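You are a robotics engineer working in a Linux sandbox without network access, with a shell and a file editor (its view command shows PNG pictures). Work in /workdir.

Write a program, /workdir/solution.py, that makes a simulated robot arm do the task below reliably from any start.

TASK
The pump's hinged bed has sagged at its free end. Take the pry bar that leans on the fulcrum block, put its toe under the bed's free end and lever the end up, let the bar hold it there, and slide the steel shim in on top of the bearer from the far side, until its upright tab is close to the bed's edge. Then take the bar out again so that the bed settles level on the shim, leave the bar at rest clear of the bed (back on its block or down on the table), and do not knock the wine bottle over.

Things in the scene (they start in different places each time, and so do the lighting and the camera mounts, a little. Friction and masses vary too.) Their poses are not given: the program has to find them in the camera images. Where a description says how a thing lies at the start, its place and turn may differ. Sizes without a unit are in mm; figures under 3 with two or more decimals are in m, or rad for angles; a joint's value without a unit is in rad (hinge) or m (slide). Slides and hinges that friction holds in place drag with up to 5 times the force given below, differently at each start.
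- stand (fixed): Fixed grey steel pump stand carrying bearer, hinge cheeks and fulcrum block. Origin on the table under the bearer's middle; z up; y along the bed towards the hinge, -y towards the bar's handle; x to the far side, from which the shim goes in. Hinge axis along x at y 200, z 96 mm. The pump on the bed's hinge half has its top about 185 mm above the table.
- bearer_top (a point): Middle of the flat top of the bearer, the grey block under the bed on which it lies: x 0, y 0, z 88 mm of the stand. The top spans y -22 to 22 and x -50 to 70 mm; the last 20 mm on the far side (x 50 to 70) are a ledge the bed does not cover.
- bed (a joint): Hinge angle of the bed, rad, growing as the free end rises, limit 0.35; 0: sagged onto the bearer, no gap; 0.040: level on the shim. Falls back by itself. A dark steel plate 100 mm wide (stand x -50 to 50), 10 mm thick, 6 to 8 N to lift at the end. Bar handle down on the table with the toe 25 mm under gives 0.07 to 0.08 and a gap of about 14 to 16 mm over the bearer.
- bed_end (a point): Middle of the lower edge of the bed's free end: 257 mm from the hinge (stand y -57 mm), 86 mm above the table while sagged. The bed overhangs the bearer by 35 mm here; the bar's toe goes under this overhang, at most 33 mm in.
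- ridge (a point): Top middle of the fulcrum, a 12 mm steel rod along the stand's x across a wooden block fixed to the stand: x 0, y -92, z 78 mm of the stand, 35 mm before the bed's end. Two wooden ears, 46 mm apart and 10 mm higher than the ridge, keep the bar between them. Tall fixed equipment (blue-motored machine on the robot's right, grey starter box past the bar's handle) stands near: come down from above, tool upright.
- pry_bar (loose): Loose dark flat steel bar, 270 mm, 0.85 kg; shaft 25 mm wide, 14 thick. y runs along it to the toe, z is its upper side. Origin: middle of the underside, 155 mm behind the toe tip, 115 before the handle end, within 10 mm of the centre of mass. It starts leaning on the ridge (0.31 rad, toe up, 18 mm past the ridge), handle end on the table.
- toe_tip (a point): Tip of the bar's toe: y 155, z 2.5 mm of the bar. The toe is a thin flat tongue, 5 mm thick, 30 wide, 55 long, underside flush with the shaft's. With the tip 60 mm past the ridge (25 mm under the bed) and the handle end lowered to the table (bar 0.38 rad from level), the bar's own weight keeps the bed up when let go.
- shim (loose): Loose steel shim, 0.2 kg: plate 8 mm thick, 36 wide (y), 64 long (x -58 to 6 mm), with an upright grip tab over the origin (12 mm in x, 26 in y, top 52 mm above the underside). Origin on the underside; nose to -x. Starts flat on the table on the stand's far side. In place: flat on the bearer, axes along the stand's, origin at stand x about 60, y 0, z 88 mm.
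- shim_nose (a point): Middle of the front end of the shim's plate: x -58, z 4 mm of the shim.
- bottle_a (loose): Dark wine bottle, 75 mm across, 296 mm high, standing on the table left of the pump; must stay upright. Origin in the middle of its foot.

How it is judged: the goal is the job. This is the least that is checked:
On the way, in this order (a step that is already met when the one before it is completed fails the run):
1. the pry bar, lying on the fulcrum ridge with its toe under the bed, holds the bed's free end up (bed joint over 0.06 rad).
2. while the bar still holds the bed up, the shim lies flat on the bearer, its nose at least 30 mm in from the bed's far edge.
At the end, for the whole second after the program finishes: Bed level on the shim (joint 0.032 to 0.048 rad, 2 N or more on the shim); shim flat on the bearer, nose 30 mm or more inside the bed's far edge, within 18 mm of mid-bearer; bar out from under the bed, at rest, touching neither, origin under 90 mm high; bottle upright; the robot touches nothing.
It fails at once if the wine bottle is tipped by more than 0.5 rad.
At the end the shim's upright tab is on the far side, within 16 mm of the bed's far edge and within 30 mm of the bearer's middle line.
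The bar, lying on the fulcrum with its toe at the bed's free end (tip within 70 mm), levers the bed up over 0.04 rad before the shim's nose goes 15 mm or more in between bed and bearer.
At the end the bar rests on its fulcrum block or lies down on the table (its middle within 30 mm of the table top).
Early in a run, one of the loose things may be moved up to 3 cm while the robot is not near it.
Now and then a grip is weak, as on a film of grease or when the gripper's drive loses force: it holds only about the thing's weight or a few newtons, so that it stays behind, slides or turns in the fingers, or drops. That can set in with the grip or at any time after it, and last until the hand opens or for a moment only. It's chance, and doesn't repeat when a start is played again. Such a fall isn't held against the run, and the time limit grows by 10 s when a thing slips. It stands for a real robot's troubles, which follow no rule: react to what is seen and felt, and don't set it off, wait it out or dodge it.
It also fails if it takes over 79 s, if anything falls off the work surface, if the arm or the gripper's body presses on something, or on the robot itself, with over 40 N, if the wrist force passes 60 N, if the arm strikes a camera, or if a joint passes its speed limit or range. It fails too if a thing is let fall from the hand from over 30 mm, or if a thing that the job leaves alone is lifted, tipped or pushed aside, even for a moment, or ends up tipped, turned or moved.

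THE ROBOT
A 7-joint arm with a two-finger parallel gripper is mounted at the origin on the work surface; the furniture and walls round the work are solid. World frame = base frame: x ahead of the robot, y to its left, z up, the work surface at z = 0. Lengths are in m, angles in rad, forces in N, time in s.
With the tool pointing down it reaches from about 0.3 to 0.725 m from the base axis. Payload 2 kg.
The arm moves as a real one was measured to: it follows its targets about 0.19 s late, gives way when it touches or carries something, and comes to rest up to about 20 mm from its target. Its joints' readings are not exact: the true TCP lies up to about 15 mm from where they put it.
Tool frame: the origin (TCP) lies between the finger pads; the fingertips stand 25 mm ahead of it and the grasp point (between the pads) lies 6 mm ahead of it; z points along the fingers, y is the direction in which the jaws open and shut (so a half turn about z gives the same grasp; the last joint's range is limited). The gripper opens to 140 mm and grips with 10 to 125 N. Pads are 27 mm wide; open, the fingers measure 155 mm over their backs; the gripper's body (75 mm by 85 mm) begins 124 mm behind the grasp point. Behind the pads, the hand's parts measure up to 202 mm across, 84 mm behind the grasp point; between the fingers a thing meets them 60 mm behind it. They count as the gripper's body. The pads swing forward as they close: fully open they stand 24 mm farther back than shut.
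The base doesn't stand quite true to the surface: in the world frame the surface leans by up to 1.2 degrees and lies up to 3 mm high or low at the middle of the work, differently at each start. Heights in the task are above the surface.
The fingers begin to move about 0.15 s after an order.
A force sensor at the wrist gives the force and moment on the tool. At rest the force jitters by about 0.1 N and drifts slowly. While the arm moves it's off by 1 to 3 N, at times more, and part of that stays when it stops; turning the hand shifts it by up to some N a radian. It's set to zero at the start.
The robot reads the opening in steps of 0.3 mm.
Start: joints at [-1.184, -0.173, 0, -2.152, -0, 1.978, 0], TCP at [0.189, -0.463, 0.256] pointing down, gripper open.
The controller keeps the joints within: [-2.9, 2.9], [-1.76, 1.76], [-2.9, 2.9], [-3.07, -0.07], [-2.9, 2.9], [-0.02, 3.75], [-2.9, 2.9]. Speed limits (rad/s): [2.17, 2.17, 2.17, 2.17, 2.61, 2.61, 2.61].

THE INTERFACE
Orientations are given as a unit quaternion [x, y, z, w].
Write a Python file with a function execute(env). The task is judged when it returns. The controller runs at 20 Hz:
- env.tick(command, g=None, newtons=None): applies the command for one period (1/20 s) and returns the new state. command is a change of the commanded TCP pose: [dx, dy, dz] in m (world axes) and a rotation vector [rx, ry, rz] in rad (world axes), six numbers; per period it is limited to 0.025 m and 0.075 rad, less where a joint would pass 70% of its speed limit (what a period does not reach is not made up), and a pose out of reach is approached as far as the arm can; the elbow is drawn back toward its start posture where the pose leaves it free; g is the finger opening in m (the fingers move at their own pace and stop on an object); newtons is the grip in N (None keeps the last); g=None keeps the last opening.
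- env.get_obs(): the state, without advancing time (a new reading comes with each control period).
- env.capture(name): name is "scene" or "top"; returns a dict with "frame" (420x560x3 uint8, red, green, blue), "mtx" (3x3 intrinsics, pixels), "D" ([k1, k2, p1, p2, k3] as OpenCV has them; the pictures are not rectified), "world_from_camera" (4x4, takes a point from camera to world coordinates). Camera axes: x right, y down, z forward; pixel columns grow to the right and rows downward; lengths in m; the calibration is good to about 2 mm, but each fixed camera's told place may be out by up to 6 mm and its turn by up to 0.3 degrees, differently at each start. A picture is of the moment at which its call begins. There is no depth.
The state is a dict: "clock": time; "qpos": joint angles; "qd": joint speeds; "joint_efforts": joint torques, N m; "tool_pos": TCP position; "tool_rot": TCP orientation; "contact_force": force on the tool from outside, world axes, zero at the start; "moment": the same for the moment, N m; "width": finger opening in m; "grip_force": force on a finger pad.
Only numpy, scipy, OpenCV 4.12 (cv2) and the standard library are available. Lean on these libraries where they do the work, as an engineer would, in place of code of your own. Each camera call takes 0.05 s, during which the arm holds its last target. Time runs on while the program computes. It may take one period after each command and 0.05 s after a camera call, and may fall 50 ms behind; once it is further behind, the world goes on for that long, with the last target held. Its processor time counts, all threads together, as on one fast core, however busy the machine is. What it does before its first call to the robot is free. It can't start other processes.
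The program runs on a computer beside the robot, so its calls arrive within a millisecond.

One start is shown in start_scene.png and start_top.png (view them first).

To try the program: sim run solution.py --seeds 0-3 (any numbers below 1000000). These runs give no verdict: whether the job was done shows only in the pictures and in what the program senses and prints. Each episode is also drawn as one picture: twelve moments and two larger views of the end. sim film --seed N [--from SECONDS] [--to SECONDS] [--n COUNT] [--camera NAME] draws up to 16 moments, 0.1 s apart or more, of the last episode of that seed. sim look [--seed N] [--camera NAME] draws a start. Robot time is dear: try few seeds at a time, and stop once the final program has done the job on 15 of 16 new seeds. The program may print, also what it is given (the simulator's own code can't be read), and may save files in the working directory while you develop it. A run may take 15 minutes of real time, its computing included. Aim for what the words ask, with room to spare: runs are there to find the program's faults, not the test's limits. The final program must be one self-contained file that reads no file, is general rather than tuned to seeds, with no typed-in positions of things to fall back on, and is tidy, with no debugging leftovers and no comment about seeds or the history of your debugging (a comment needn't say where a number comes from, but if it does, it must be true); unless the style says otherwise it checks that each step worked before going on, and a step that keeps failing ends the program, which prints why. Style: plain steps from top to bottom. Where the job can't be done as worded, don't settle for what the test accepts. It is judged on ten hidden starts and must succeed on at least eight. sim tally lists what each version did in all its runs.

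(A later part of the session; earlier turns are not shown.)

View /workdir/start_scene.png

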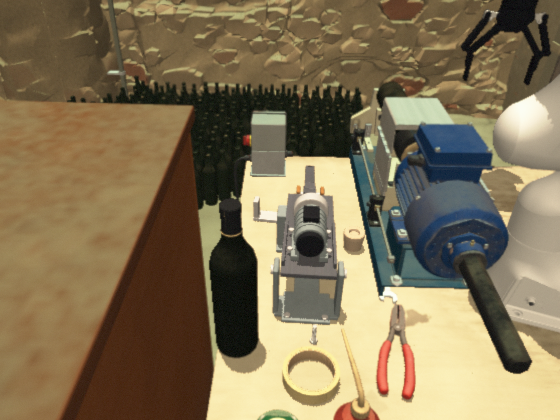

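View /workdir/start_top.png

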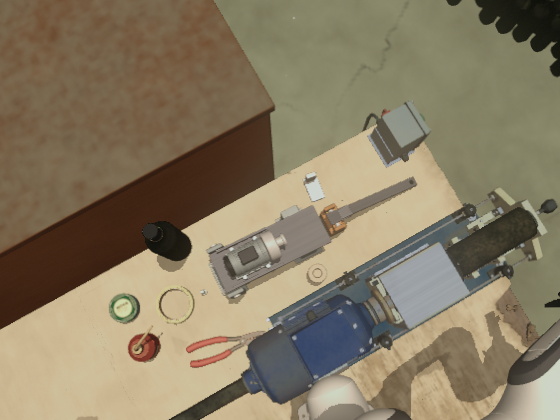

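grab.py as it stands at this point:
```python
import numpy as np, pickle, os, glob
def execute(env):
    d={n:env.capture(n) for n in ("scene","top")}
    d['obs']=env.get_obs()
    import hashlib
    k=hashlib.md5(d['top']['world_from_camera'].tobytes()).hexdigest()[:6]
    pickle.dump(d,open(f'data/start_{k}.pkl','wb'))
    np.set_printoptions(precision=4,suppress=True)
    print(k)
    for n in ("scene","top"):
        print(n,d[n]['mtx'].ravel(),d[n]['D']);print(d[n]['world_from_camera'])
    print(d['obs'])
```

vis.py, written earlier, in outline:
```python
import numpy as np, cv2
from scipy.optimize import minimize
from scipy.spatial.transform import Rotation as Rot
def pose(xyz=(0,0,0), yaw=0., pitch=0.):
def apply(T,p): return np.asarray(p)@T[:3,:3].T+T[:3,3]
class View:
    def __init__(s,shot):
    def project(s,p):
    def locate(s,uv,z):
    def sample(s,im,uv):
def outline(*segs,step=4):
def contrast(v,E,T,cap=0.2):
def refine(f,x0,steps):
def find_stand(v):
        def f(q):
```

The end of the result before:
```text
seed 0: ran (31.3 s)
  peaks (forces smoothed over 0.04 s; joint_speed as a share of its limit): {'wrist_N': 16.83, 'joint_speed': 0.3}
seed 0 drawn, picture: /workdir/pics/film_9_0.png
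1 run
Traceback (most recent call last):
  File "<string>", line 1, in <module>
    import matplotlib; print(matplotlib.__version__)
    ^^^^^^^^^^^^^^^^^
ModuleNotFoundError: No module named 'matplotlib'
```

```bash
cd /workdir; cat > a1.py <<'E'
import pickle,numpy as np,cv2
from scipy.spatial.transform import Rotation as Rot
np.set_printoptions(precision=1,suppress=True,linewidth=200)
d=pickle.load(open('data/exp1.pkl','rb'))
for i,(p,q,o) in enumerate(d['log']):
    if i%4==0: print(f"{o['clock']:.2f}",p*1e3,(o['tool_pos']-p)*1e3,(Rot.from_quat(o['tool_rot'])*Rot.from_quat(q).inv()).as_rotvec()*1e3,o['contact_force'],o['moment']*100,round(o['width']*1e3,1))
ks='abcdefg'
cv2.imwrite('pics/e_top.png',np.vstack([np.hstack([cv2.resize(d['shots'][k]['top']['frame'][70:330,240:520,::-1],None,fx=2,fy=2,interpolation=cv2.INTER_CUBIC) for k in r]) for r in('abc','def')]))
cv2.imwrite('pics/e_sc.png',np.vstack([np.hstack([cv2.resize(d['shots'][k]['scene']['frame'][20:230,190:400,::-1],None,fx=3,fy=3,interpolation=cv2.INTER_CUBIC) for k in r]) for r in('bcd','efg')]))
E
python3 a1.py
```

View /workdir/pics/film_9_0.png

View /workdir/pics/e_top.png

View /workdir/pics/e_sc.png

```text
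0.10 [ 188.3 -462.1  253.5] [-0.   0.  -1.6] [ 0.1 -0.  -0.1] [-0.  -0.1  0.1] [ 0.  -0.1  0.3] 140.0
0.30 [ 188.3 -462.1  284.4] [  0.2  -0.4 -31.4] [-0.7 -0.3 -0. ] [-0.4 -0.2 -1. ] [-1.8  1.1 -0.2] 140.0
0.50 [ 188.3 -462.1  335. ] [  0.6  -1.4 -57.8] [ 2.7  1.  -0.1] [-0.  -0.1 -1.3] [-1.3  1.1 -0.3] 140.0
0.70 [ 188.3 -462.1  379. ] [  0.7  -1.8 -49.3] [-4.  -1.6 -0. ] [-0.8 -0.1  0.2] [0.2 1.4 0.4] 140.0
0.90 [ 188.9 -461.6  391.9] [ -0.4  -1.1 -15.5] [-13.2  -5.4  -0.1] [-0.3 -0.1  1.2] [2.8 0.2 0.3] 140.0
1.10 [ 203.6 -450.4  391.8] [-14.7 -11.1  -0.6] [-15.4  -6.    0.9] [-0.8 -0.3  0.4] [-1.2  9.6 -0.2] 140.0
1.30 [ 234.2 -426.7  391.7] [-31.8 -26.6  -1.2] [-9.7  0.7  8.1] [-2.  -0.6 -0.1] [-4.6 14.2 -0.4] 140.0
1.50 [ 276.7 -394.   391.4] [-38.5 -39.6  -1.5] [-6.5  6.8 12.5] [-0.5  0.3 -0.2] [-4.6  4.8  0.7] 140.0
1.70 [ 326.6 -355.6  391.2] [-40.9 -45.2  -1.5] [-5.3  7.7 15.8] [-0.5 -0.4 -0.3] [-5.2  1.4 -0.6] 140.0
1.90 [ 379.7 -314.6  390.9] [-43.6 -44.   -1.3] [-6.   8.7 17.6] [ 0.5 -0.6 -0.1] [-3.6 -5.9  0.2] 140.0
2.10 [ 431.7 -274.5  390.6] [-49.6 -36.4  -2.6] [-8.8 14.8 17.6] [-0.5  0.3  0.1] [ 5.8 -3.   0.4] 140.0
2.30 [ 478.4 -238.6  390.4] [-50.3 -28.   -2.4] [-11.8  13.6  16.8] [-0.3  1.4  0.3] [ 8.3 -4.7  0.3] 140.0
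2.50 [ 515.5 -210.   390.2] [-42.  -18.3  -2.9] [-1.8  3.4 15.2] [-0.2  0.5 -0.4] [ 9.4 -7.4  0. ] 140.0
2.70 [ 538.7 -192.1  390. ] [-27.9 -10.1  -4. ] [ 0.  -3.4 14.8] [ 0.1  1.  -0.8] [ 7.  -7.1  0.4] 140.0
2.90 [ 544.4 -187.7  390. ] [-8.6  0.3 -5.2] [ 0.5 -8.4 14.9] [0.9 0.3 0. ] [  7.4 -12.    0.6] 140.0
3.10 [ 544.4 -187.7  390. ] [-0.3  3.9 -5.6] [ 3.9 -7.7 14.5] [ 0.6  0.7 -0.4] [ 3.8 -7.7  0.1] 140.0
3.30 [ 544.4 -187.7  390. ] [-0.2  1.2 -4.3] [ 4.  -7.6 10.1] [-0.2 -0.  -0.2] [-0.6 -1.1  0.3] 140.0
3.50 [ 544.4 -187.7  390. ] [-0.3  0.8 -3.6] [ 2.9 -7.5  9.2] [-0.4  0.3 -0. ] [ 1.4 -1.  -0.4] 140.0
3.80 [ 544.4 -187.7  380.5] [-0.1  1.1  5.6] [ 1.9 -6.7  9.6] [-0.5  0.2 -0.1] [ 1.9 -1.5  0.4] 140.0
4.00 [ 544.4 -187.7  344.8] [-1.2  1.  34.3] [5.2 2.6 8.9] [-1.1  0.8  1.2] [ 3.1 -0.7  0.2] 140.0
4.20 [ 544.4 -187.7  293.7] [ 1.4 -0.2 51.5] [6.7 8.  8.3] [ 0.3 -0.3  1.4] [ 0.5 -8.4  0.7] 140.0
4.40 [ 544.4 -187.7  239.6] [ 3.3 -0.2 51.6] [10.2 12.5  8.9] [-0.7  0.4 -0. ] [ -1.5 -10.4  -0.2] 140.0
4.60 [ 544.4 -187.7  194.7] [ 2.1  1.  40.5] [15.5 14.9  9. ] [ 0.3  0.5 -0.6] [-1.9 -9.7  0.1] 140.0
4.80 [ 544.4 -187.7  171.1] [-0.5  2.2 19.5] [19.1 16.1  9. ] [-0.5  0.  -1.4] [-1.3 -6.5  0.9] 140.0
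5.00 [ 544.4 -187.7  170. ] [-2.5  3.  -1.6] [20.  17.9  9. ] [-0.3 -0.  -1.2] [-2.4 -5.8  0.4] 140.0
5.20 [ 544.4 -187.7  170. ] [-1.9  2.7 -3.1] [17.6 15.7  9.2] [-0.6 -0.2 -0. ] [-3.2 -6.9  0.3] 140.0
5.40 [ 544.4 -187.7  170. ] [-1.6  2.4 -3.2] [15.9 15.4  9.3] [-0.4  0.2 -0.1] [-1.8 -6.8 -0.5] 140.0
5.70 [ 544.4 -187.7  170. ] [-1.7  1.9 -3.3] [13.8 16.1  9.1] [-0.5  0.1 -0. ] [-1.2 -7.1  0.1] 140.0
5.90 [ 544.4 -187.7  170. ] [-1.7  1.7 -3.4] [13.  16.2  9. ] [-0.1 -0.1 -0.2] [-1.6 -9.1 -0.1] 117.6
6.10 [ 544.4 -187.7  170. ] [-1.8  1.4 -3.5] [11.8 16.8  8.7] [-0.2  0.4 -0.1] [-0.2 -6.6  0.1] 70.6
6.30 [ 544.4 -187.7  170. ] [-1.9  1.2 -3.6] [10.7 17.2  8.7] [-0.2  0.1 -0.2] [ 0.4 -7.7 -0.2] 70.0
6.50 [ 544.4 -187.7  170. ] [-2.   1.  -3.6] [ 9.7 17.6  8.6] [-0.1  0.3 -0.1] [ 0.1 -8.  -0.1] 70.0
6.70 [ 544.4 -187.7  170. ] [-2.   0.8 -3.7] [ 8.7 18.   8.5] [-0.1  0.3 -0.1] [ 1.3 -8.5  0.3] 70.0
7.00 [ 544.4 -187.7  170. ] [-2.1  0.5 -3.8] [ 7.4 18.4  8.5] [-0.3  0.7 -0.1] [ 1.8 -6.9  0.3] 70.0
7.20 [ 544.4 -187.7  170. ] [-2.1  0.4 -3.8] [ 6.8 18.6  8.5] [-0.2  0.6 -0.3] [ 1.6 -8.8  0.1] 47.6
7.40 [ 544.4 -187.7  170. ] [-2.2  0.2 -3.8] [ 6.2 18.9  8.3] [-0.1  0.3 -0.1] [ 1.4 -8.1  0.4] 0.6
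7.60 [ 544.4 -187.7  170. ] [-2.2  0.1 -3.9] [ 5.5 19.1  8.2] [-0.   0.3 -0.2] [ 1.5 -8.8 -0.2] 0.0
7.80 [ 544.4 -187.7  170. ] [-2.2 -0.1 -3.9] [ 4.7 19.4  8.2] [ 0.2  0.6 -0.3] [ 2.2 -9.1  0.5] 0.0
8.00 [ 544.4 -187.7  170. ] [-2.3 -0.2 -3.9] [ 4.1 19.6  8.2] [ 0.1  0.5 -0.2] [  2.8 -10.   -0.2] 0.0
8.30 [ 544.8 -186.8  170. ] [-2.7 -1.2 -3.9] [ 3.3 19.9  8.1] [ 0.2  0.5 -0.3] [ 2.1 -9.4  0.1] 0.0
8.50 [ 552.1 -168.6  170. ] [ -9.3 -17.5  -4. ] [ 3.1 20.  10.2] [-0.  -0.3 -0.2] [-7.7 -6.6  0.1] 0.0
8.70 [ 566.  -133.7  170. ] [-17.5 -35.   -3.9] [ 2.5 19.6 10.5] [-0.5 -1.3  0.2] [-10.4  -5.3   0.3] 0.0
8.90 [582.8 -91.7 170. ] [-22.5 -38.6  -2.7] [ 3.  16.1 12.1] [-0.4 -1.  -0.5] [-2.6 -5.6 -0.4] 0.0
9.10 [598.7 -52.1 170. ] [-22.3 -32.5  -0.3] [ 5.2  7.2 13. ] [-0.6  0.2 -0.2] [ 5.4 -6.   0.7] 0.0
9.30 [609.8 -24.4 170. ] [-17.4 -20.7  -0.4] [ 7.3 -0.2 12.9] [-0.1  0.4 -0.5] [ 9.3 -7.   0.2] 0.0
9.50 [612.7 -17.  170. ] [-8.2 -2.7 -1.9] [ 7.5 -5.4 12.5] [-0.1  1.1 -0.3] [13.  -9.4 -0. ] 0.0
9.70 [612.7 -17.  170. ] [-3.3  3.9 -3.1] [ 8.6 -6.6 11.6] [-0.2 -0.2 -0.1] [ 2.6 -5.6  0.1] 0.0
9.90 [612.7 -17.  170. ] [-2.5  1.9 -2.9] [ 8.1 -6.4  8.4] [-0.5  0.   0.1] [ 0.4 -4.   0.3] 0.0
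10.10 [612.7 -17.  170. ] [-2.4  0.7 -2.7] [ 6.5 -6.5  7. ] [-0.4 -0.2  0.3] [ 1.  -4.3 -0.1] 0.0
10.40 [606.2 -16.1 170. ] [ 4.1 -0.1 -2.8] [ 4.4 -6.2  7.7] [-0.3  0.   0.2] [ 2.4 -5.2  1. ] 0.0
10.60 [581.7 -12.4 170. ] [26.9 -3.3 -3.9] [ 3.2 -2.6  8.9] [ 1.1 -0.1  0.6] [  1.5 -17.2  -0.2] 0.0
10.80 [546.6  -7.2 170. ] [42.6 -6.2 -7.6] [-0.8 17.  13.1] [ 0.1 -0.7 -0.4] [  2.9 -19.8   0.3] 0.0
11.00 [509.5  -1.7 170. ] [45.8 -8.  -5.9] [-9.9 31.4 17. ] [ 0.4  0.  -0.8] [  4.9 -15.6   0. ] 0.0
11.20 [478.7   2.8 170. ] [38.9 -7.5 -3.3] [-15.2  35.2  18.3] [-1.   0.8 -0.6] [  8.7 -10.6   0.1] 0.0
11.40 [462.5   5.2 170. ] [22.  -6.1 -2.2] [-18.1  35.7  18.1] [-0.7 -0.1 -0.3] [ 9.1 -6.1 -0.6] 0.0
11.60 [461.7   5.3 170. ] [ 3.7 -5.  -1.5] [-20.6  31.7  17.6] [-1.1  0.3  0.1] [10.3 -3.1 -0.7] 0.0
11.80 [461.7   5.3 170. ] [-0.5 -5.5 -1.4] [-21.   27.7  16.4] [0.1 0.2 0. ] [  8.4 -11.   -0.3] 0.0
12.00 [461.7   5.3 170. ] [-0.7 -5.7 -2. ] [-20.   27.2  15.6] [ 0.3  0.1 -0.4] [  8.6 -13.4  -0.4] 0.0
12.30 [461.7   5.3 169.2] [-0.7 -5.4 -1.2] [-18.8  26.9  15.5] [-0.   0.3 -0.5] [  8.  -12.5  -0.1] 0.0
12.50 [461.7   5.3 166. ] [-0.7 -5.2  1.4] [-18.4  25.9  15.4] [ 0.4  0.3 -0. ] [  7.9 -13.9   0.2] 0.0
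12.70 [461.7   5.3 162.8] [-1.4 -5.1  2.3] [-17.7  24.7  15. ] [ 0.1  0.2 -0.2] [  8.8 -11.8  -0.2] 0.0
12.90 [461.7   5.3 159.6] [-2.2 -4.9  3.1] [-17.   23.3  14.7] [0.  0.3 0. ] [  8.2 -11.1   0.2] 0.0
13.10 [461.7   5.3 156.4] [-2.9 -4.7  3.9] [-16.4  21.9  14.4] [ 0.2  0.3 -0.3] [  7.9 -12.1   0.2] 0.0
13.30 [461.7   5.3 153.2] [-3.6 -4.6  4.8] [-15.7  20.3  14.1] [-0.2 -0.4 -0.5] [ 7.1 -9.3 -0.7] 0.0
13.50 [461.7   5.3 150. ] [-3.9 -4.4  5.2] [-15.1  19.6  13.9] [-0.6  0.3 -0. ] [ 8.2 -8.2  0.7] 0.0
13.70 [461.7   5.3 146.8] [-4.  -4.2  5.1] [-14.3  19.5  13.7] [-0.1 -0.1 -0.2] [ 6.8 -8.9 -0.1] 0.0
13.90 [461.7   5.3 143.6] [-3.9 -4.1  5.1] [-13.6  19.5  13.4] [-0.5  0.3  0.2] [ 8.8 -9.7  0.3] 0.0
14.10 [461.7   5.3 140.4] [-3.9 -3.9  5.1] [-12.9  19.6  13.3] [-0.5  0.4  0.4] [ 7.  -9.5  0.3] 0.0
14.30 [461.7   5.3 137.2] [-3.9 -3.8  5.1] [-12.2  19.5  13. ] [-0.3  0.3  0.1] [ 7.2 -9.5 -0.2] 0.0
14.50 [461.7   5.3 134. ] [-3.9 -3.6  5.1] [-11.6  19.4  12.9] [-0.2  0.3  0.2] [  6.3 -10.1  -0.3] 0.0
14.70 [461.7   5.3 130.8] [-3.9 -3.5  5.1] [-11.1  19.5  12.6] [-0.1  0.  -0.2] [  7.2 -10.4   0.3] 0.0
14.90 [461.7   5.3 127.6] [-3.9 -3.3  5.1] [-10.6  19.4  12.5] [-0.3 -0.1 -0.1] [  6.7 -10.7  -0.5] 0.0
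15.10 [461.7   5.3 124.4] [-3.9 -3.2  5.1] [-10.1  19.4  12.4] [-0.2  0.4  0.3] [  6.6 -10.    0.1] 0.0
15.30 [461.7   5.3 121.2] [-3.7 -3.2  7.4] [-9.7 19.  12.3] [-2.1 -0.1  4.8] [13.3 60.1  2.1] -0.0
15.50 [461.7   5.3 118. ] [-3.8 -3.2 10.5] [-9.5 19.  12.2] [-2.2 -0.3  5.9] [13.2 65.2  2.3] -0.0
15.70 [461.7   5.3 114.8] [-3.8 -3.2 13.6] [-9.3 18.7 12. ] [-3.2 -0.2  8.6] [14.2 98.   3.5] -0.0
15.90 [461.7   5.3 111.6] [-3.7 -3.2 16.7] [-9.1 18.5 12. ] [-3.8 -0.2 11.1] [ 16.9 130.9   4.5] -0.0
16.10 [461.7   5.3 108.4] [-3.7 -3.1 19.9] [-8.9 18.3 12. ] [-4.4 -0.1 13.9] [ 19.4 164.6   5.7] -0.0
16.30 [461.7   5.3 106.8] [-3.7 -3.1 21.4] [-8.8 18.1 11.9] [-5.4 -0.3 16. ] [ 21.4 195.2   6.6] -0.0
16.50 [461.7   5.3 106.8] [-3.7 -3.1 21.4] [-8.6 18.2 11.9] [-5.5 -0.1 15.9] [ 20.6 194.4   6.6] -0.0
16.70 [461.7   5.3 106.8] [-3.7 -3.1 21.4] [-8.5 18.2 11.8] [-5.5 -0.2 16. ] [ 20.  194.1   6.6] -0.0
17.00 [461.7   5.3 110.5] [-3.7 -3.2 17.7] [-8.3 18.1 11.7] [-5.5 -0.3 16.1] [ 18.6 194.1   6.5] -0.0
17.20 [461.7   5.3 131.8] [-3.6 -3.1 -3.3] [-8.2 17.6 11.6] [-4.4 -0.5  8.3] [  6.2 144.6   5.5] -0.0
17.40 [461.7   5.3 153.1] [ -2.   -3.  -22.6] [-8.2 13.2 11.9] [-0.7 -0.2 -0.9] [ 4.3 -7.4  0.1] -0.0
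17.60 [461.7   5.3 156.8] [  1.6  -2.6 -13.2] [-8.7  4.9 12.5] [-0.3  0.4 -0.7] [ 6.8 -7.5 -0.1] -0.0
17.80 [461.7   5.3 156.8] [ 2.2 -2.7 -5.4] [-9.  -1.  12.4] [-0.4  0.7  0.4] [ 7.8 -4.   0.5] -0.0
18.00 [461.7   5.3 156.8] [ 1.8 -2.7 -5.2] [-8.9 -0.2 12.3] [-0.2  0.6  0.1] [ 7.3 -5.  -0. ] -0.0
18.20 [463.7   5.3 156.8] [-0.2 -2.7 -5.2] [-8.8 -0.2 12.2] [-0.2  0.5 -0.2] [ 7.8 -5.6  0.3] -0.0
18.40 [463.7   5.3 156.8] [-0.2 -2.7 -5.2] [-8.7 -0.1 12.3] [ 0.   0.4 -0.2] [ 6.5 -6.8  0.4] -0.0
18.60 [465.7   5.3 156.8] [-1.8 -2.7 -4.9] [-8.7 -0.8 12.2] [-0.5  0.4  0. ] [ 6.6 -5.9  0.8] -0.0
18.80 [465.7   5.3 156.8] [-1.2 -2.7 -4.3] [-8.6 -2.1 12.3] [-0.4  0.4 -0.6] [ 6.5 -4.4  0.5] -0.0
19.00 [467.7   5.3 156.8] [-2.6 -2.6 -3.9] [-8.5 -3.2 12.2] [-0.5 -0.2 -0.3] [ 6.1 -4.1  0. ] -0.0
19.20 [467.7   5.3 156.8] [-1.9 -2.6 -3.2] [-8.4 -4.7 12.1] [-0.1  0.1 -0.2] [ 6.8 -5.2 -0.3] -0.0
19.40 [469.7   5.3 156.8] [-3.3 -2.6 -2.8] [-8.4 -5.6 12.1] [-0.5 -0.1 -0.6] [ 6.  -3.7  1.2] -0.0
19.60 [469.7   5.3 156.8] [-2.5 -2.6 -2.2] [-8.3 -6.8 12.2] [ 0.2  0.4 -0.1] [ 7.3 -5.1  0. ] -0.0
19.80 [471.7   5.3 156.8] [-3.8 -2.6 -2.1] [-8.2 -7.2 12.1] [-0.   0.7 -0.1] [ 7.4 -4.5 -0.1] -0.0
20.00 [471.7   5.3 156.8] [-2.6 -2.5 -2.2] [-8.1 -7.  12.1] [-0.1  0.4 -0. ] [ 6.8 -4.9  0.2] -0.0
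20.20 [469.7   5.3 156.8] [-0.8 -2.5 -2.5] [-8.  -5.7 12.1] [-0.   0.2  0.1] [ 6.6 -4.1  0.1] -0.0
20.40 [469.7   5.3 156.8] [-1.  -2.5 -2.5] [-8.  -5.2 12. ] [-0.3  0.2 -0.1] [ 6.4 -4.6  0.7] -0.0
20.60 [467.7   5.3 156.8] [ 0.7 -2.5 -2.6] [-7.9 -4.3 11.9] [ 0.2  0.2 -0.1] [ 6.9 -6.1  0.1] -0.0
20.80 [467.7   5.3 156.8] [ 0.5 -2.5 -2.7] [-7.9 -3.6 11.9] [ 0.1  0.2 -0.1] [ 6.3 -5.7 -0.3] -0.0
21.00 [465.7   5.3 156.8] [ 2.2 -2.5 -2.7] [-7.9 -2.7 12. ] [-0.2  0.2 -0. ] [ 6.9 -6.1  0.2] -0.0
21.20 [465.7   5.3 156.8] [ 2.  -2.5 -2.8] [-7.9 -2.  11.9] [-0.   0.4 -0. ] [ 7.2 -5.7 -0.1] -0.0
21.40 [463.7   5.3 156.8] [ 3.6 -2.5 -2.9] [-7.8 -1.1 11.9] [0.1 0.5 0.1] [ 6.3 -6.9  0.5] -0.0
21.60 [463.7   5.3 156.8] [ 3.5 -2.4 -2.9] [-7.8 -0.5 11.8] [0.2 0.3 0. ] [ 7.3 -6.2  0.6] -0.0
21.80 [461.7   5.3 156.8] [ 5.1 -2.4 -3. ] [-7.8  0.6 11.8] [ 0.2  0.5 -0. ] [ 7.4 -6.5  0.6] -0.0
22.00 [461.7   5.3 156.8] [ 4.9 -2.4 -3.1] [-7.8  1.1 11.9] [-0.   0.6  0.2] [ 7.9 -7.5  0. ] -0.0
22.20 [461.7   7.3 156.8] [ 4.9 -3.8 -3.1] [-7.8  1.1 11.6] [ 0.1  0.4 -0.1] [ 7.1 -6.6  0.3] -0.0
22.40 [461.7   7.3 156.8] [ 4.9 -2.5 -3.1] [-7.8  1.1 11.9] [-0.2  0.6 -0.1] [ 7.9 -6.7  1.1] -0.0
22.60 [461.7   9.3 156.8] [ 4.9 -3.9 -3.1] [-7.8  1.1 11.6] [-0.3  0.4 -0. ] [ 6.6 -6.3  0.2] -0.0
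22.80 [461.7   9.3 156.8] [ 4.9 -2.8 -3.1] [-7.8  1.1 11.8] [ 0.1  0.4 -0.4] [ 7.2 -6.5 -0.2] -0.0
23.00 [461.7  11.3 156.8] [ 4.9 -4.1 -3.1] [-7.8  1.1 11.6] [-0.1 -0.1 -0.1] [ 4.6 -6.8 -0.3] -0.0
23.20 [461.7  11.3 156.8] [ 4.8 -3.  -3.1] [-7.8  1.1 11.8] [-0.4  0.1 -0.1] [ 5.8 -5.6 -0.2] -0.0
23.40 [461.7  13.3 156.8] [ 4.8 -4.3 -3.1] [-7.8  1.1 11.4] [-0.2 -0.  -0.1] [ 5.4 -5.8  0. ] -0.0
23.60 [461.7  13.3 156.8] [ 4.8 -3.2 -3.1] [-7.8  1.1 11.7] [-0.   0.1 -0. ] [ 6.5 -6.6 -0.2] -0.0
23.80 [461.7  15.3 156.8] [ 4.8 -4.5 -3.1] [-7.8  1.  11.3] [-0.  -0.1 -0.2] [ 4.7 -5.6 -0.6] -0.0
24.00 [461.7  15.3 156.8] [ 4.8 -3.3 -3.1] [-7.8  1.  11.6] [-0.4  0.  -0.5] [ 5.9 -6.2 -0.5] -0.0
24.20 [461.7  13.3 156.8] [ 4.8 -1.2 -3.1] [-7.8  1.  11.7] [ 0.1 -0.  -0.5] [ 6.  -6.4 -0. ] -0.0
24.40 [461.7  13.3 156.8] [ 4.8 -1.2 -3.1] [-7.8  1.  11.6] [-0.1 -0.1 -0.6] [ 5.9 -6.  -0.5] -0.0
24.60 [461.7  11.3 156.8] [ 4.8  0.1 -3.1] [-7.5  1.  10.2] [ 0.   0.3 -0.2] [ 7.3 -6.7  0. ] -0.0
24.80 [461.7  11.3 156.8] [ 4.8 -0.8 -3.1] [-7.2  1.1  7.9] [-0.4  0.7 -0.2] [ 6.5 -5.3  0.4] -0.0
25.00 [461.7   9.3 156.8] [ 4.8  0.6 -3.1] [-7.   1.1  6.7] [-0.4  0.2 -0.3] [ 6.9 -6.3 -0.1] -0.0
25.20 [461.7   9.3 156.8] [ 4.8 -0.3 -3.1] [-6.6  1.1  4.6] [-0.2  0.3 -0.3] [ 5.4 -5.9  0. ] -0.0
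25.40 [461.7   7.3 156.8] [ 4.8  1.2 -3.1] [-6.4  1.   3.4] [ 0.   0.  -0.3] [ 6.  -6.5  0.4] -0.0
25.60 [461.7   7.3 156.8] [ 4.9  0.3 -3.1] [-6.1  1.   1.4] [-0.2 -0.1 -0. ] [ 5.6 -6.3  0.5] -0.0
25.80 [461.7   5.3 156.8] [ 4.9  1.8 -3.1] [-5.9  1.1  0.3] [-0.5  0.1 -0. ] [ 6.2 -6.9  0.2] -0.0
26.00 [461.7   5.3 156.8] [ 4.9  1.  -3.1] [-5.6  1.1 -1.6] [-0.1  0.2  0.2] [ 5.3 -7.   0.3] -0.0
26.20 [461.7   5.3 158.8] [ 4.6  1.  -5.1] [-5.6  1.8 -1.6] [-0.5 -0.1 -0. ] [ 5.9 -5.4 -0.4] -0.0
26.40 [461.7   5.3 158.8] [ 4.5  1.  -5.2] [-5.6  2.3 -1.7] [-0.3  0.1  0. ] [ 5.3 -5.9 -0.7] -0.0
26.60 [461.7   5.3 160.8] [ 4.1  1.  -6.9] [-5.6  3.  -1.7] [-0.5 -0.1 -0.2] [ 4.6 -6.2 -0.2] -0.0
26.80 [461.7   5.3 160.8] [ 4.   0.9 -6. ] [-5.6  2.5 -1.7] [-0.3 -0.3 -0.2] [ 4.6 -6.3  0.8] -0.0
27.00 [461.7   5.3 162.8] [ 3.6  0.9 -7.4] [-5.6  2.9 -1.7] [-0.5  0.1 -0.1] [ 5.3 -6.1  0.4] -0.0
27.20 [461.7   5.3 162.8] [ 3.4  0.9 -6.3] [-5.7  2.3 -1.7] [-0.2 -0.1 -0.2] [ 6. -6. -0.] -0.0
27.40 [461.7   5.3 164.8] [ 3.   0.9 -7.7] [-5.7  2.6 -1.7] [ 0.2  0.1 -0.3] [ 6.4 -7.6  0.4] -0.0
27.60 [461.7   5.3 164.8] [ 2.8  0.9 -6.7] [-5.7  2.  -1.7] [-0.1  0.2  0. ] [ 6.6 -6.4  0.2] -0.0
27.80 [461.7   5.3 166.8] [ 2.4  0.9 -8.1] [-5.7  2.4 -1.8] [-0.2  0.2 -0.1] [ 5.  -5.2  0.5] -0.0
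28.00 [461.7   5.3 166.8] [ 2.2  0.9 -7. ] [-5.7  1.7 -1.7] [-0.5  0.2 -0. ] [ 5.8 -4.9 -0.2] -0.0
28.20 [461.7   5.3 164.8] [ 2.2  0.9 -4.8] [-5.7  1.6 -1.7] [-0.5  0.2 -0.4] [ 5.8 -4.3  0.1] -0.0
28.40 [461.7   5.3 164.8] [ 2.2  0.9 -4.8] [-5.7  1.6 -1.8] [-0.4  0.2 -0.1] [ 6.2 -6.4 -0.7] -0.0
28.60 [461.7   5.3 162.8] [ 2.2  0.9 -2.8] [-5.8  1.6 -1.7] [-0.1  0.3 -0.1] [ 5.9 -6.3 -0.1] -0.0
28.80 [461.7   5.3 162.8] [ 2.2  0.9 -2.8] [-5.7  1.6 -1.8] [-0.1  0.2 -0.1] [ 5.9 -6.   0.4] -0.0
29.00 [461.7   5.3 160.8] [ 2.2  0.9 -0.8] [-5.7  1.5 -1.8] [ 0.   0.2 -0.1] [ 5.7 -6.3  0.1] -0.0
29.20 [461.7   5.3 160.8] [ 2.2  0.9 -0.8] [-5.7  1.6 -1.7] [-0.2  0.1  0. ] [ 5.5 -5.7  0. ] -0.0
29.40 [461.7   5.3 158.8] [1.8 0.9 0.8] [-5.7  2.4 -1.8] [-0.3  0.1 -0.1] [ 6.3 -6.5 -0.2] -0.0
29.60 [461.7   5.3 158.8] [1.1 0.9 0.2] [-5.8  3.8 -1.7] [-0.3  0.2 -0.3] [ 6.4 -5.6 -0.5] -0.0
29.80 [461.7   5.3 156.8] [0.5 0.9 1.7] [-5.8  4.9 -1.7] [-0.5  0.5 -0.1] [ 7.  -6.8  0.7] -0.0
30.00 [461.7   5.3 156.8] [-0.3  0.9  1. ] [-5.8  6.6 -1.6] [-0.3  0.4 -0.3] [ 6.3 -7.8 -0. ] -0.0
```

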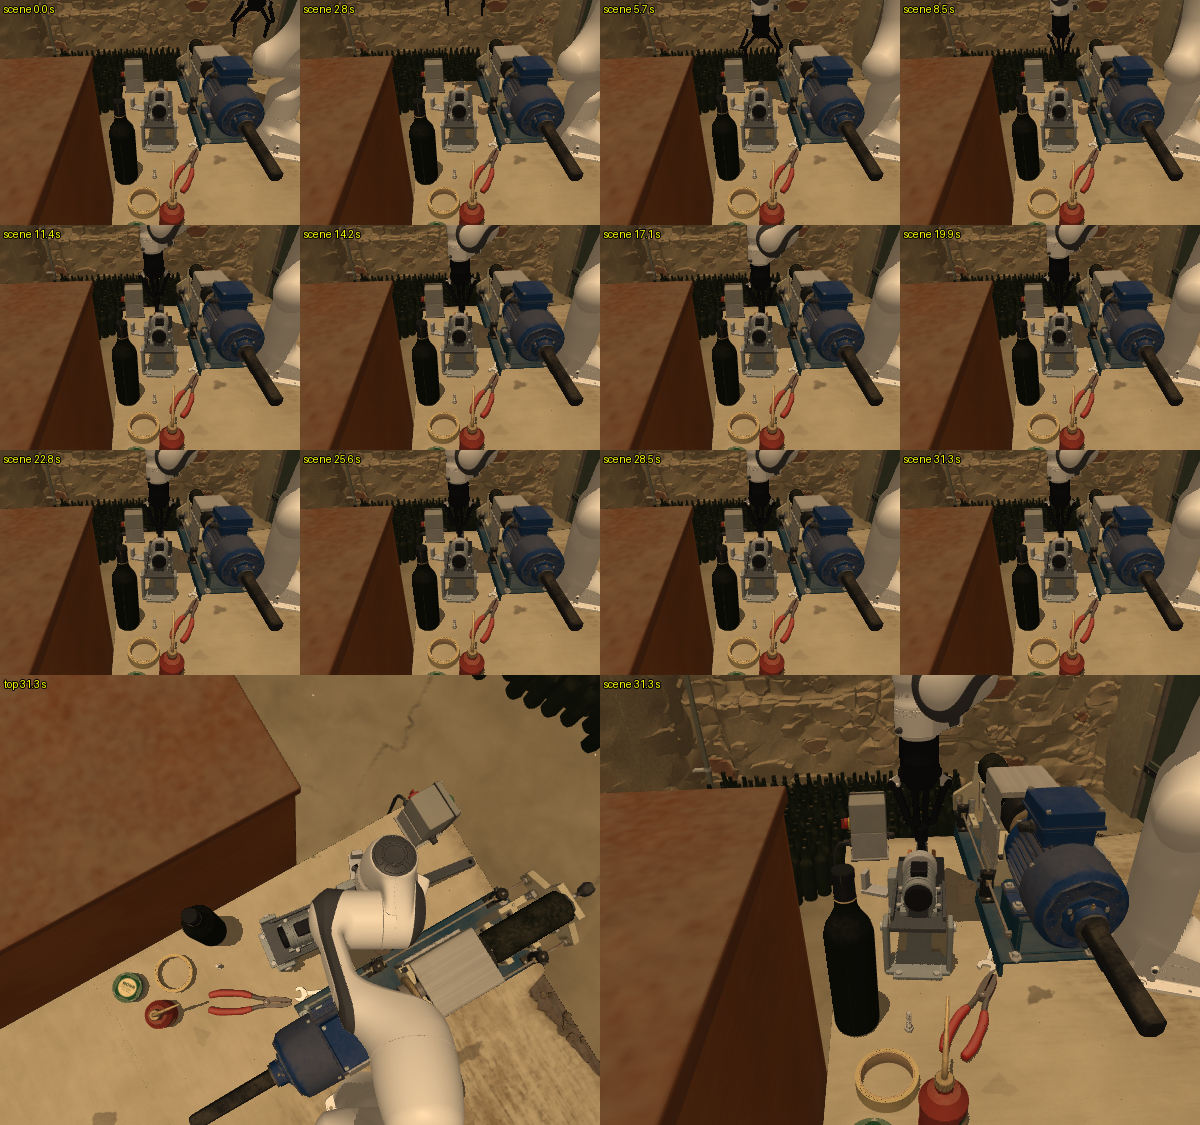

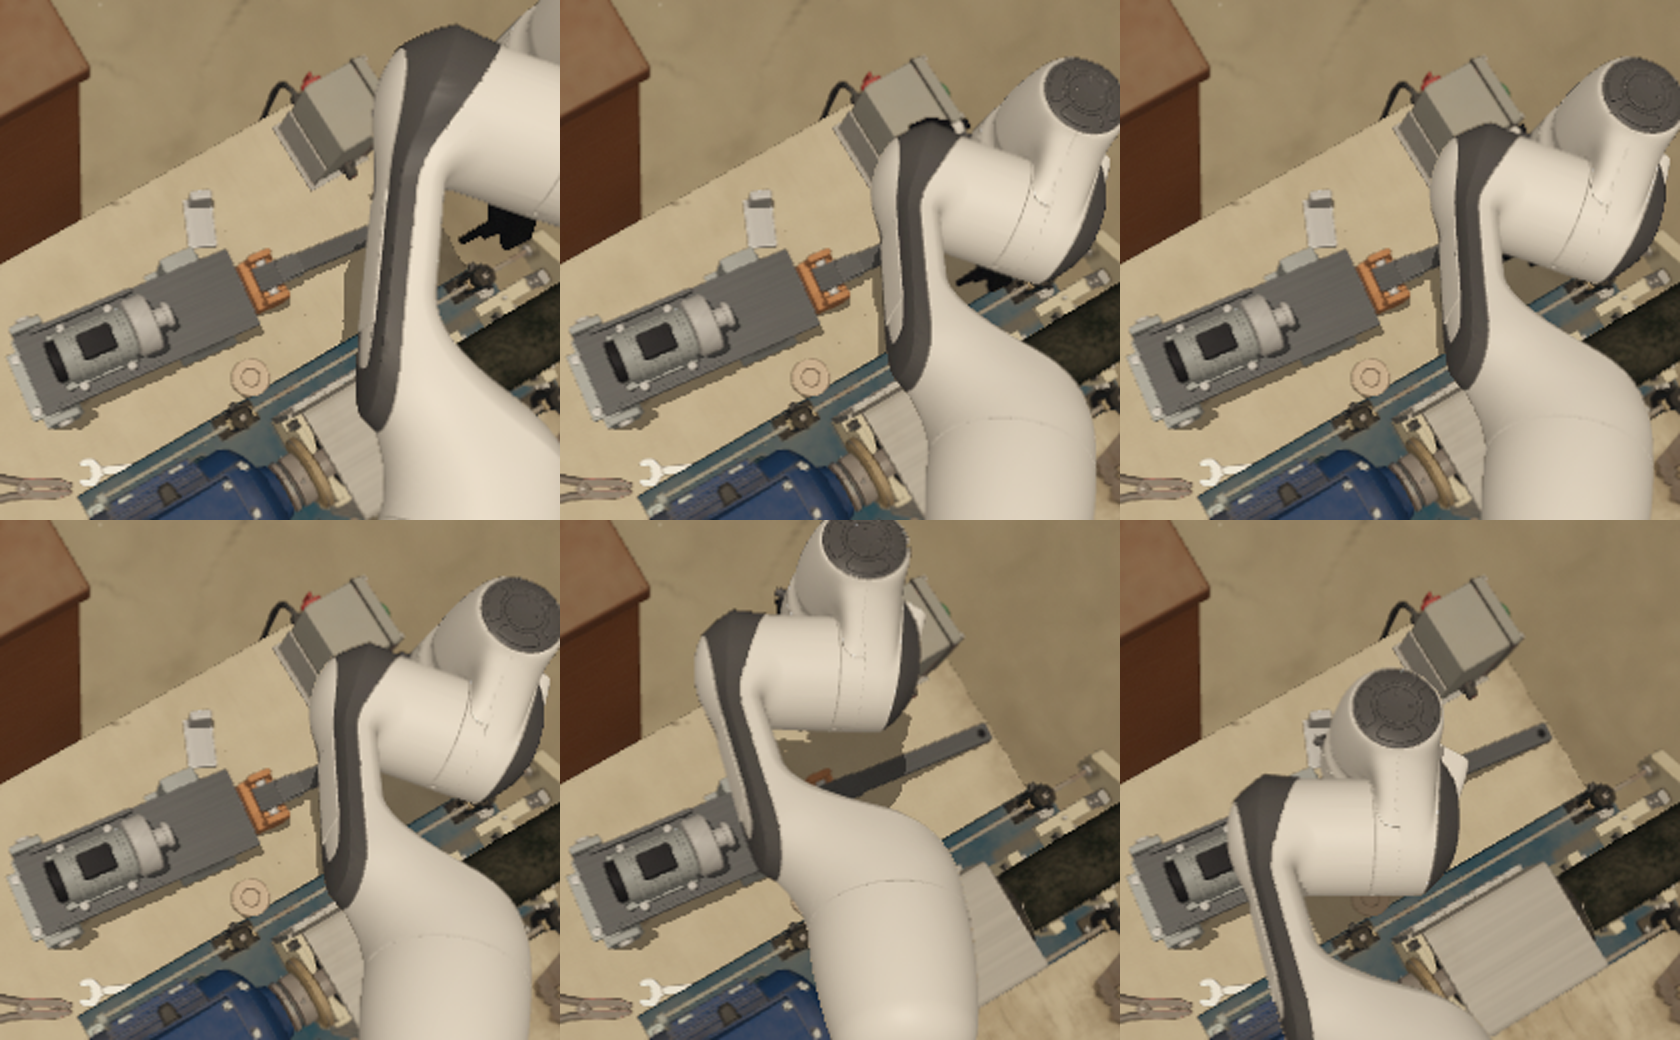

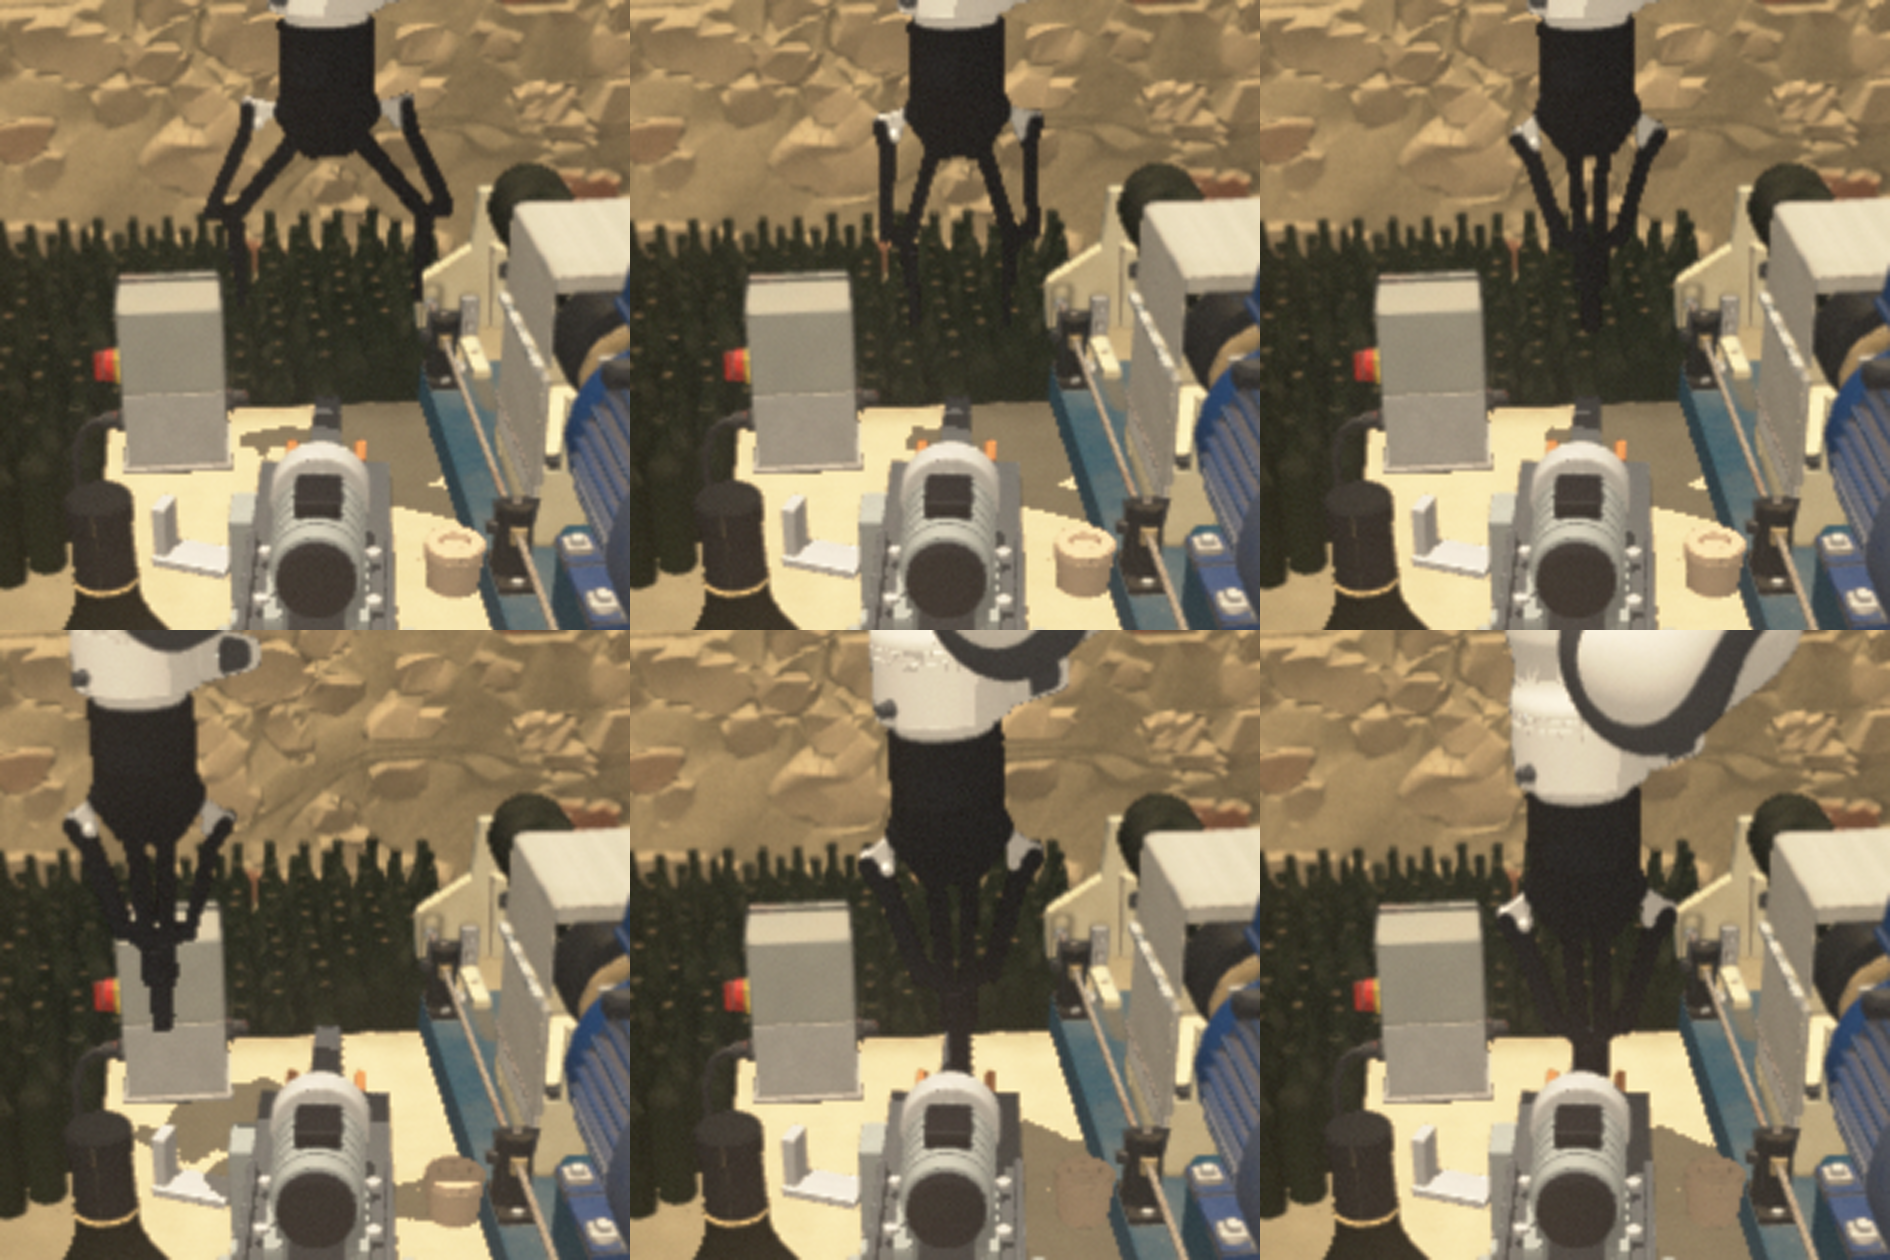

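```bash
cd /workdir; cat > grab.py <<'E'
import pickle, hashlib
def execute(env):
    d={n:env.capture(n) for n in ("scene","top")}
    for i in range(0): env.tick([0]*6)
    k=hashlib.md5(d['top']['world_from_camera'].tobytes()).hexdigest()[:6]
    pickle.dump(d,open(f'data/start_{k}.pkl','wb'))
    print(k)
E
sim run grab.py --seeds 8-27 | grep -E "^    [0-9a-f]{6}$" | tr -d ' ' > keys.txt; i=8; for k in $(cat keys.txt); do cp data/start_$k.pkl data/s$i.pkl; i=$((i+1)); done
cat > tri.py <<'E'
from vis import *
import pickle
np.set_printoptions(precision=3,suppress=True)
d=pickle.load(open('data/s0.pkl','rb'));a,b=View(d['top']),View(d['scene'])
def tri(u,w):
    p0,p1=a.T[:3,3],b.T[:3,3];r0=a.locate(u,0)-p0;r1=b.locate(w,0)-p1
    t=np.linalg.lstsq(np.c_[r0,-r1],p1-p0,rcond=None)[0];return p0+t[0]*r0,np.linalg.norm(p0+t[0]*r0-p1-t[1]*r1).round(3)
print('cab corner',tri((284,105),(168,107)))
print('box top near',tri((411.5,146),(264,121)),tri((391,113),(229,121)))
print('box base',tri((396,164),(267,176)))
print('cover',tri((448,241),(361,88)),tri((478,293),(419,88)),tri((390,274),(370,100)))
print('bottle',tri((171,231),(219,190)))
o=[]
for i in range(28):
    v=View(pickle.load(open(f'data/s{i}.pkl','rb'))['top']);q,s=find_stand(v);T=pose([q[0],q[1],0],q[2])
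    print(i,q,round(s,2),'box in stand',apply(np.linalg.inv(T),tri((396,164),(267,176))[0]))
    if i>=8:o.append(rectify(v,T,.05,xr=(-.14,.22),yr=(-.42,.28),res=.0015))
cv2.imwrite('pics/rect.png',np.vstack([np.hstack(o[i:i+4]) for i in range(0,20,4)]))
E
python3 tri.py
```

View /workdir/pics/rect.png

```text
cab corner (array([0.671, 0.154, 0.294]), np.float64(0.009))
box top near (array([ 0.624, -0.142,  0.153]), np.float64(0.01)) (array([ 0.702, -0.095,  0.158]), np.float64(0.012))
box base (array([ 0.622, -0.136, -0.005]), np.float64(0.012))
cover (array([ 0.391, -0.187,  0.256]), np.float64(0.01)) (array([ 0.284, -0.246,  0.25 ]), np.float64(0.021)) (array([ 0.321, -0.059,  0.283]), np.float64(0.001))
bottle (array([0.405, 0.38 , 0.3  ]), np.float64(0.006))
0 [0.454 0.024 0.405] 0.67 box in stand [ 0.091 -0.213 -0.005]
1 [0.397 0.156 0.576] 0.63 box in stand [ 0.029 -0.366 -0.005]
2 [0.459 0.102 0.42 ] 0.69 box in stand [ 0.051 -0.283 -0.005]
3 [0.429 0.077 0.514] 0.65 box in stand [ 0.063 -0.28  -0.005]
4 [0.424 0.083 0.414] 0.6 box in stand [ 0.093 -0.28  -0.005]
5 [0.4   0.147 0.524] 0.53 box in stand [ 0.05  -0.356 -0.005]
6 [0.419 0.089 0.475] 0.55 box in stand [ 0.078 -0.292 -0.005]
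7 [0.454 0.074 0.449] 0.7 box in stand [ 0.06  -0.261 -0.005]
8 [0.4   0.127 0.546] 0.6 box in stand [ 0.053 -0.339 -0.005]
9 [0.418 0.113 0.543] 0.67 box in stand [ 0.046 -0.318 -0.005]
10 [0.444 0.065 0.427] 0.59 box in stand [ 0.079 -0.257 -0.005]
11 [0.423 0.079 0.413] 0.7 box in stand [ 0.095 -0.276 -0.005]
12 [0.412 0.124 0.439] 0.6 box in stand [ 0.079 -0.324 -0.005]
13 [0.442 0.068 0.451] 0.64 box in stand [ 0.073 -0.262 -0.005]
14 [0.395 0.148 0.568] 0.6 box in stand [ 0.039 -0.361 -0.005]
15 [0.408 0.111 0.406] 0.38 box in stand [ 0.099 -0.311 -0.005]
16 [0.436 0.107 0.47 ] 0.59 box in stand [ 0.056 -0.3   -0.005]
17 [0.422 0.096 0.47 ] 0.62 box in stand [ 0.073 -0.297 -0.005]
18 [0.458 0.075 0.42 ] 0.68 box in stand [ 0.063 -0.259 -0.005]
19 [0.459 0.089 0.417] 0.58 box in stand [ 0.057 -0.272 -0.005]
20 [0.444 0.075 0.502] 0.67 box in stand [ 0.054 -0.27  -0.005]
21 [0.453 0.084 0.42 ] 0.62 box in stand [ 0.065 -0.269 -0.005]
22 [0.415 0.077 0.521] 0.66 box in stand [ 0.073 -0.287 -0.005]
23 [0.446 0.082 0.423] 0.75 box in stand [ 0.071 -0.271 -0.005]
24 [0.443 0.078 0.5  ] 0.62 box in stand [ 0.054 -0.273 -0.005]
25 [0.455 0.076 0.441] 0.57 box in stand [ 0.06  -0.262 -0.005]
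26 [0.412 0.092 0.531] 0.63 box in stand [ 0.065 -0.302 -0.005]
27 [0.435 0.124 0.493] 0.64 box in stand [ 0.041 -0.317 -0.005]
```

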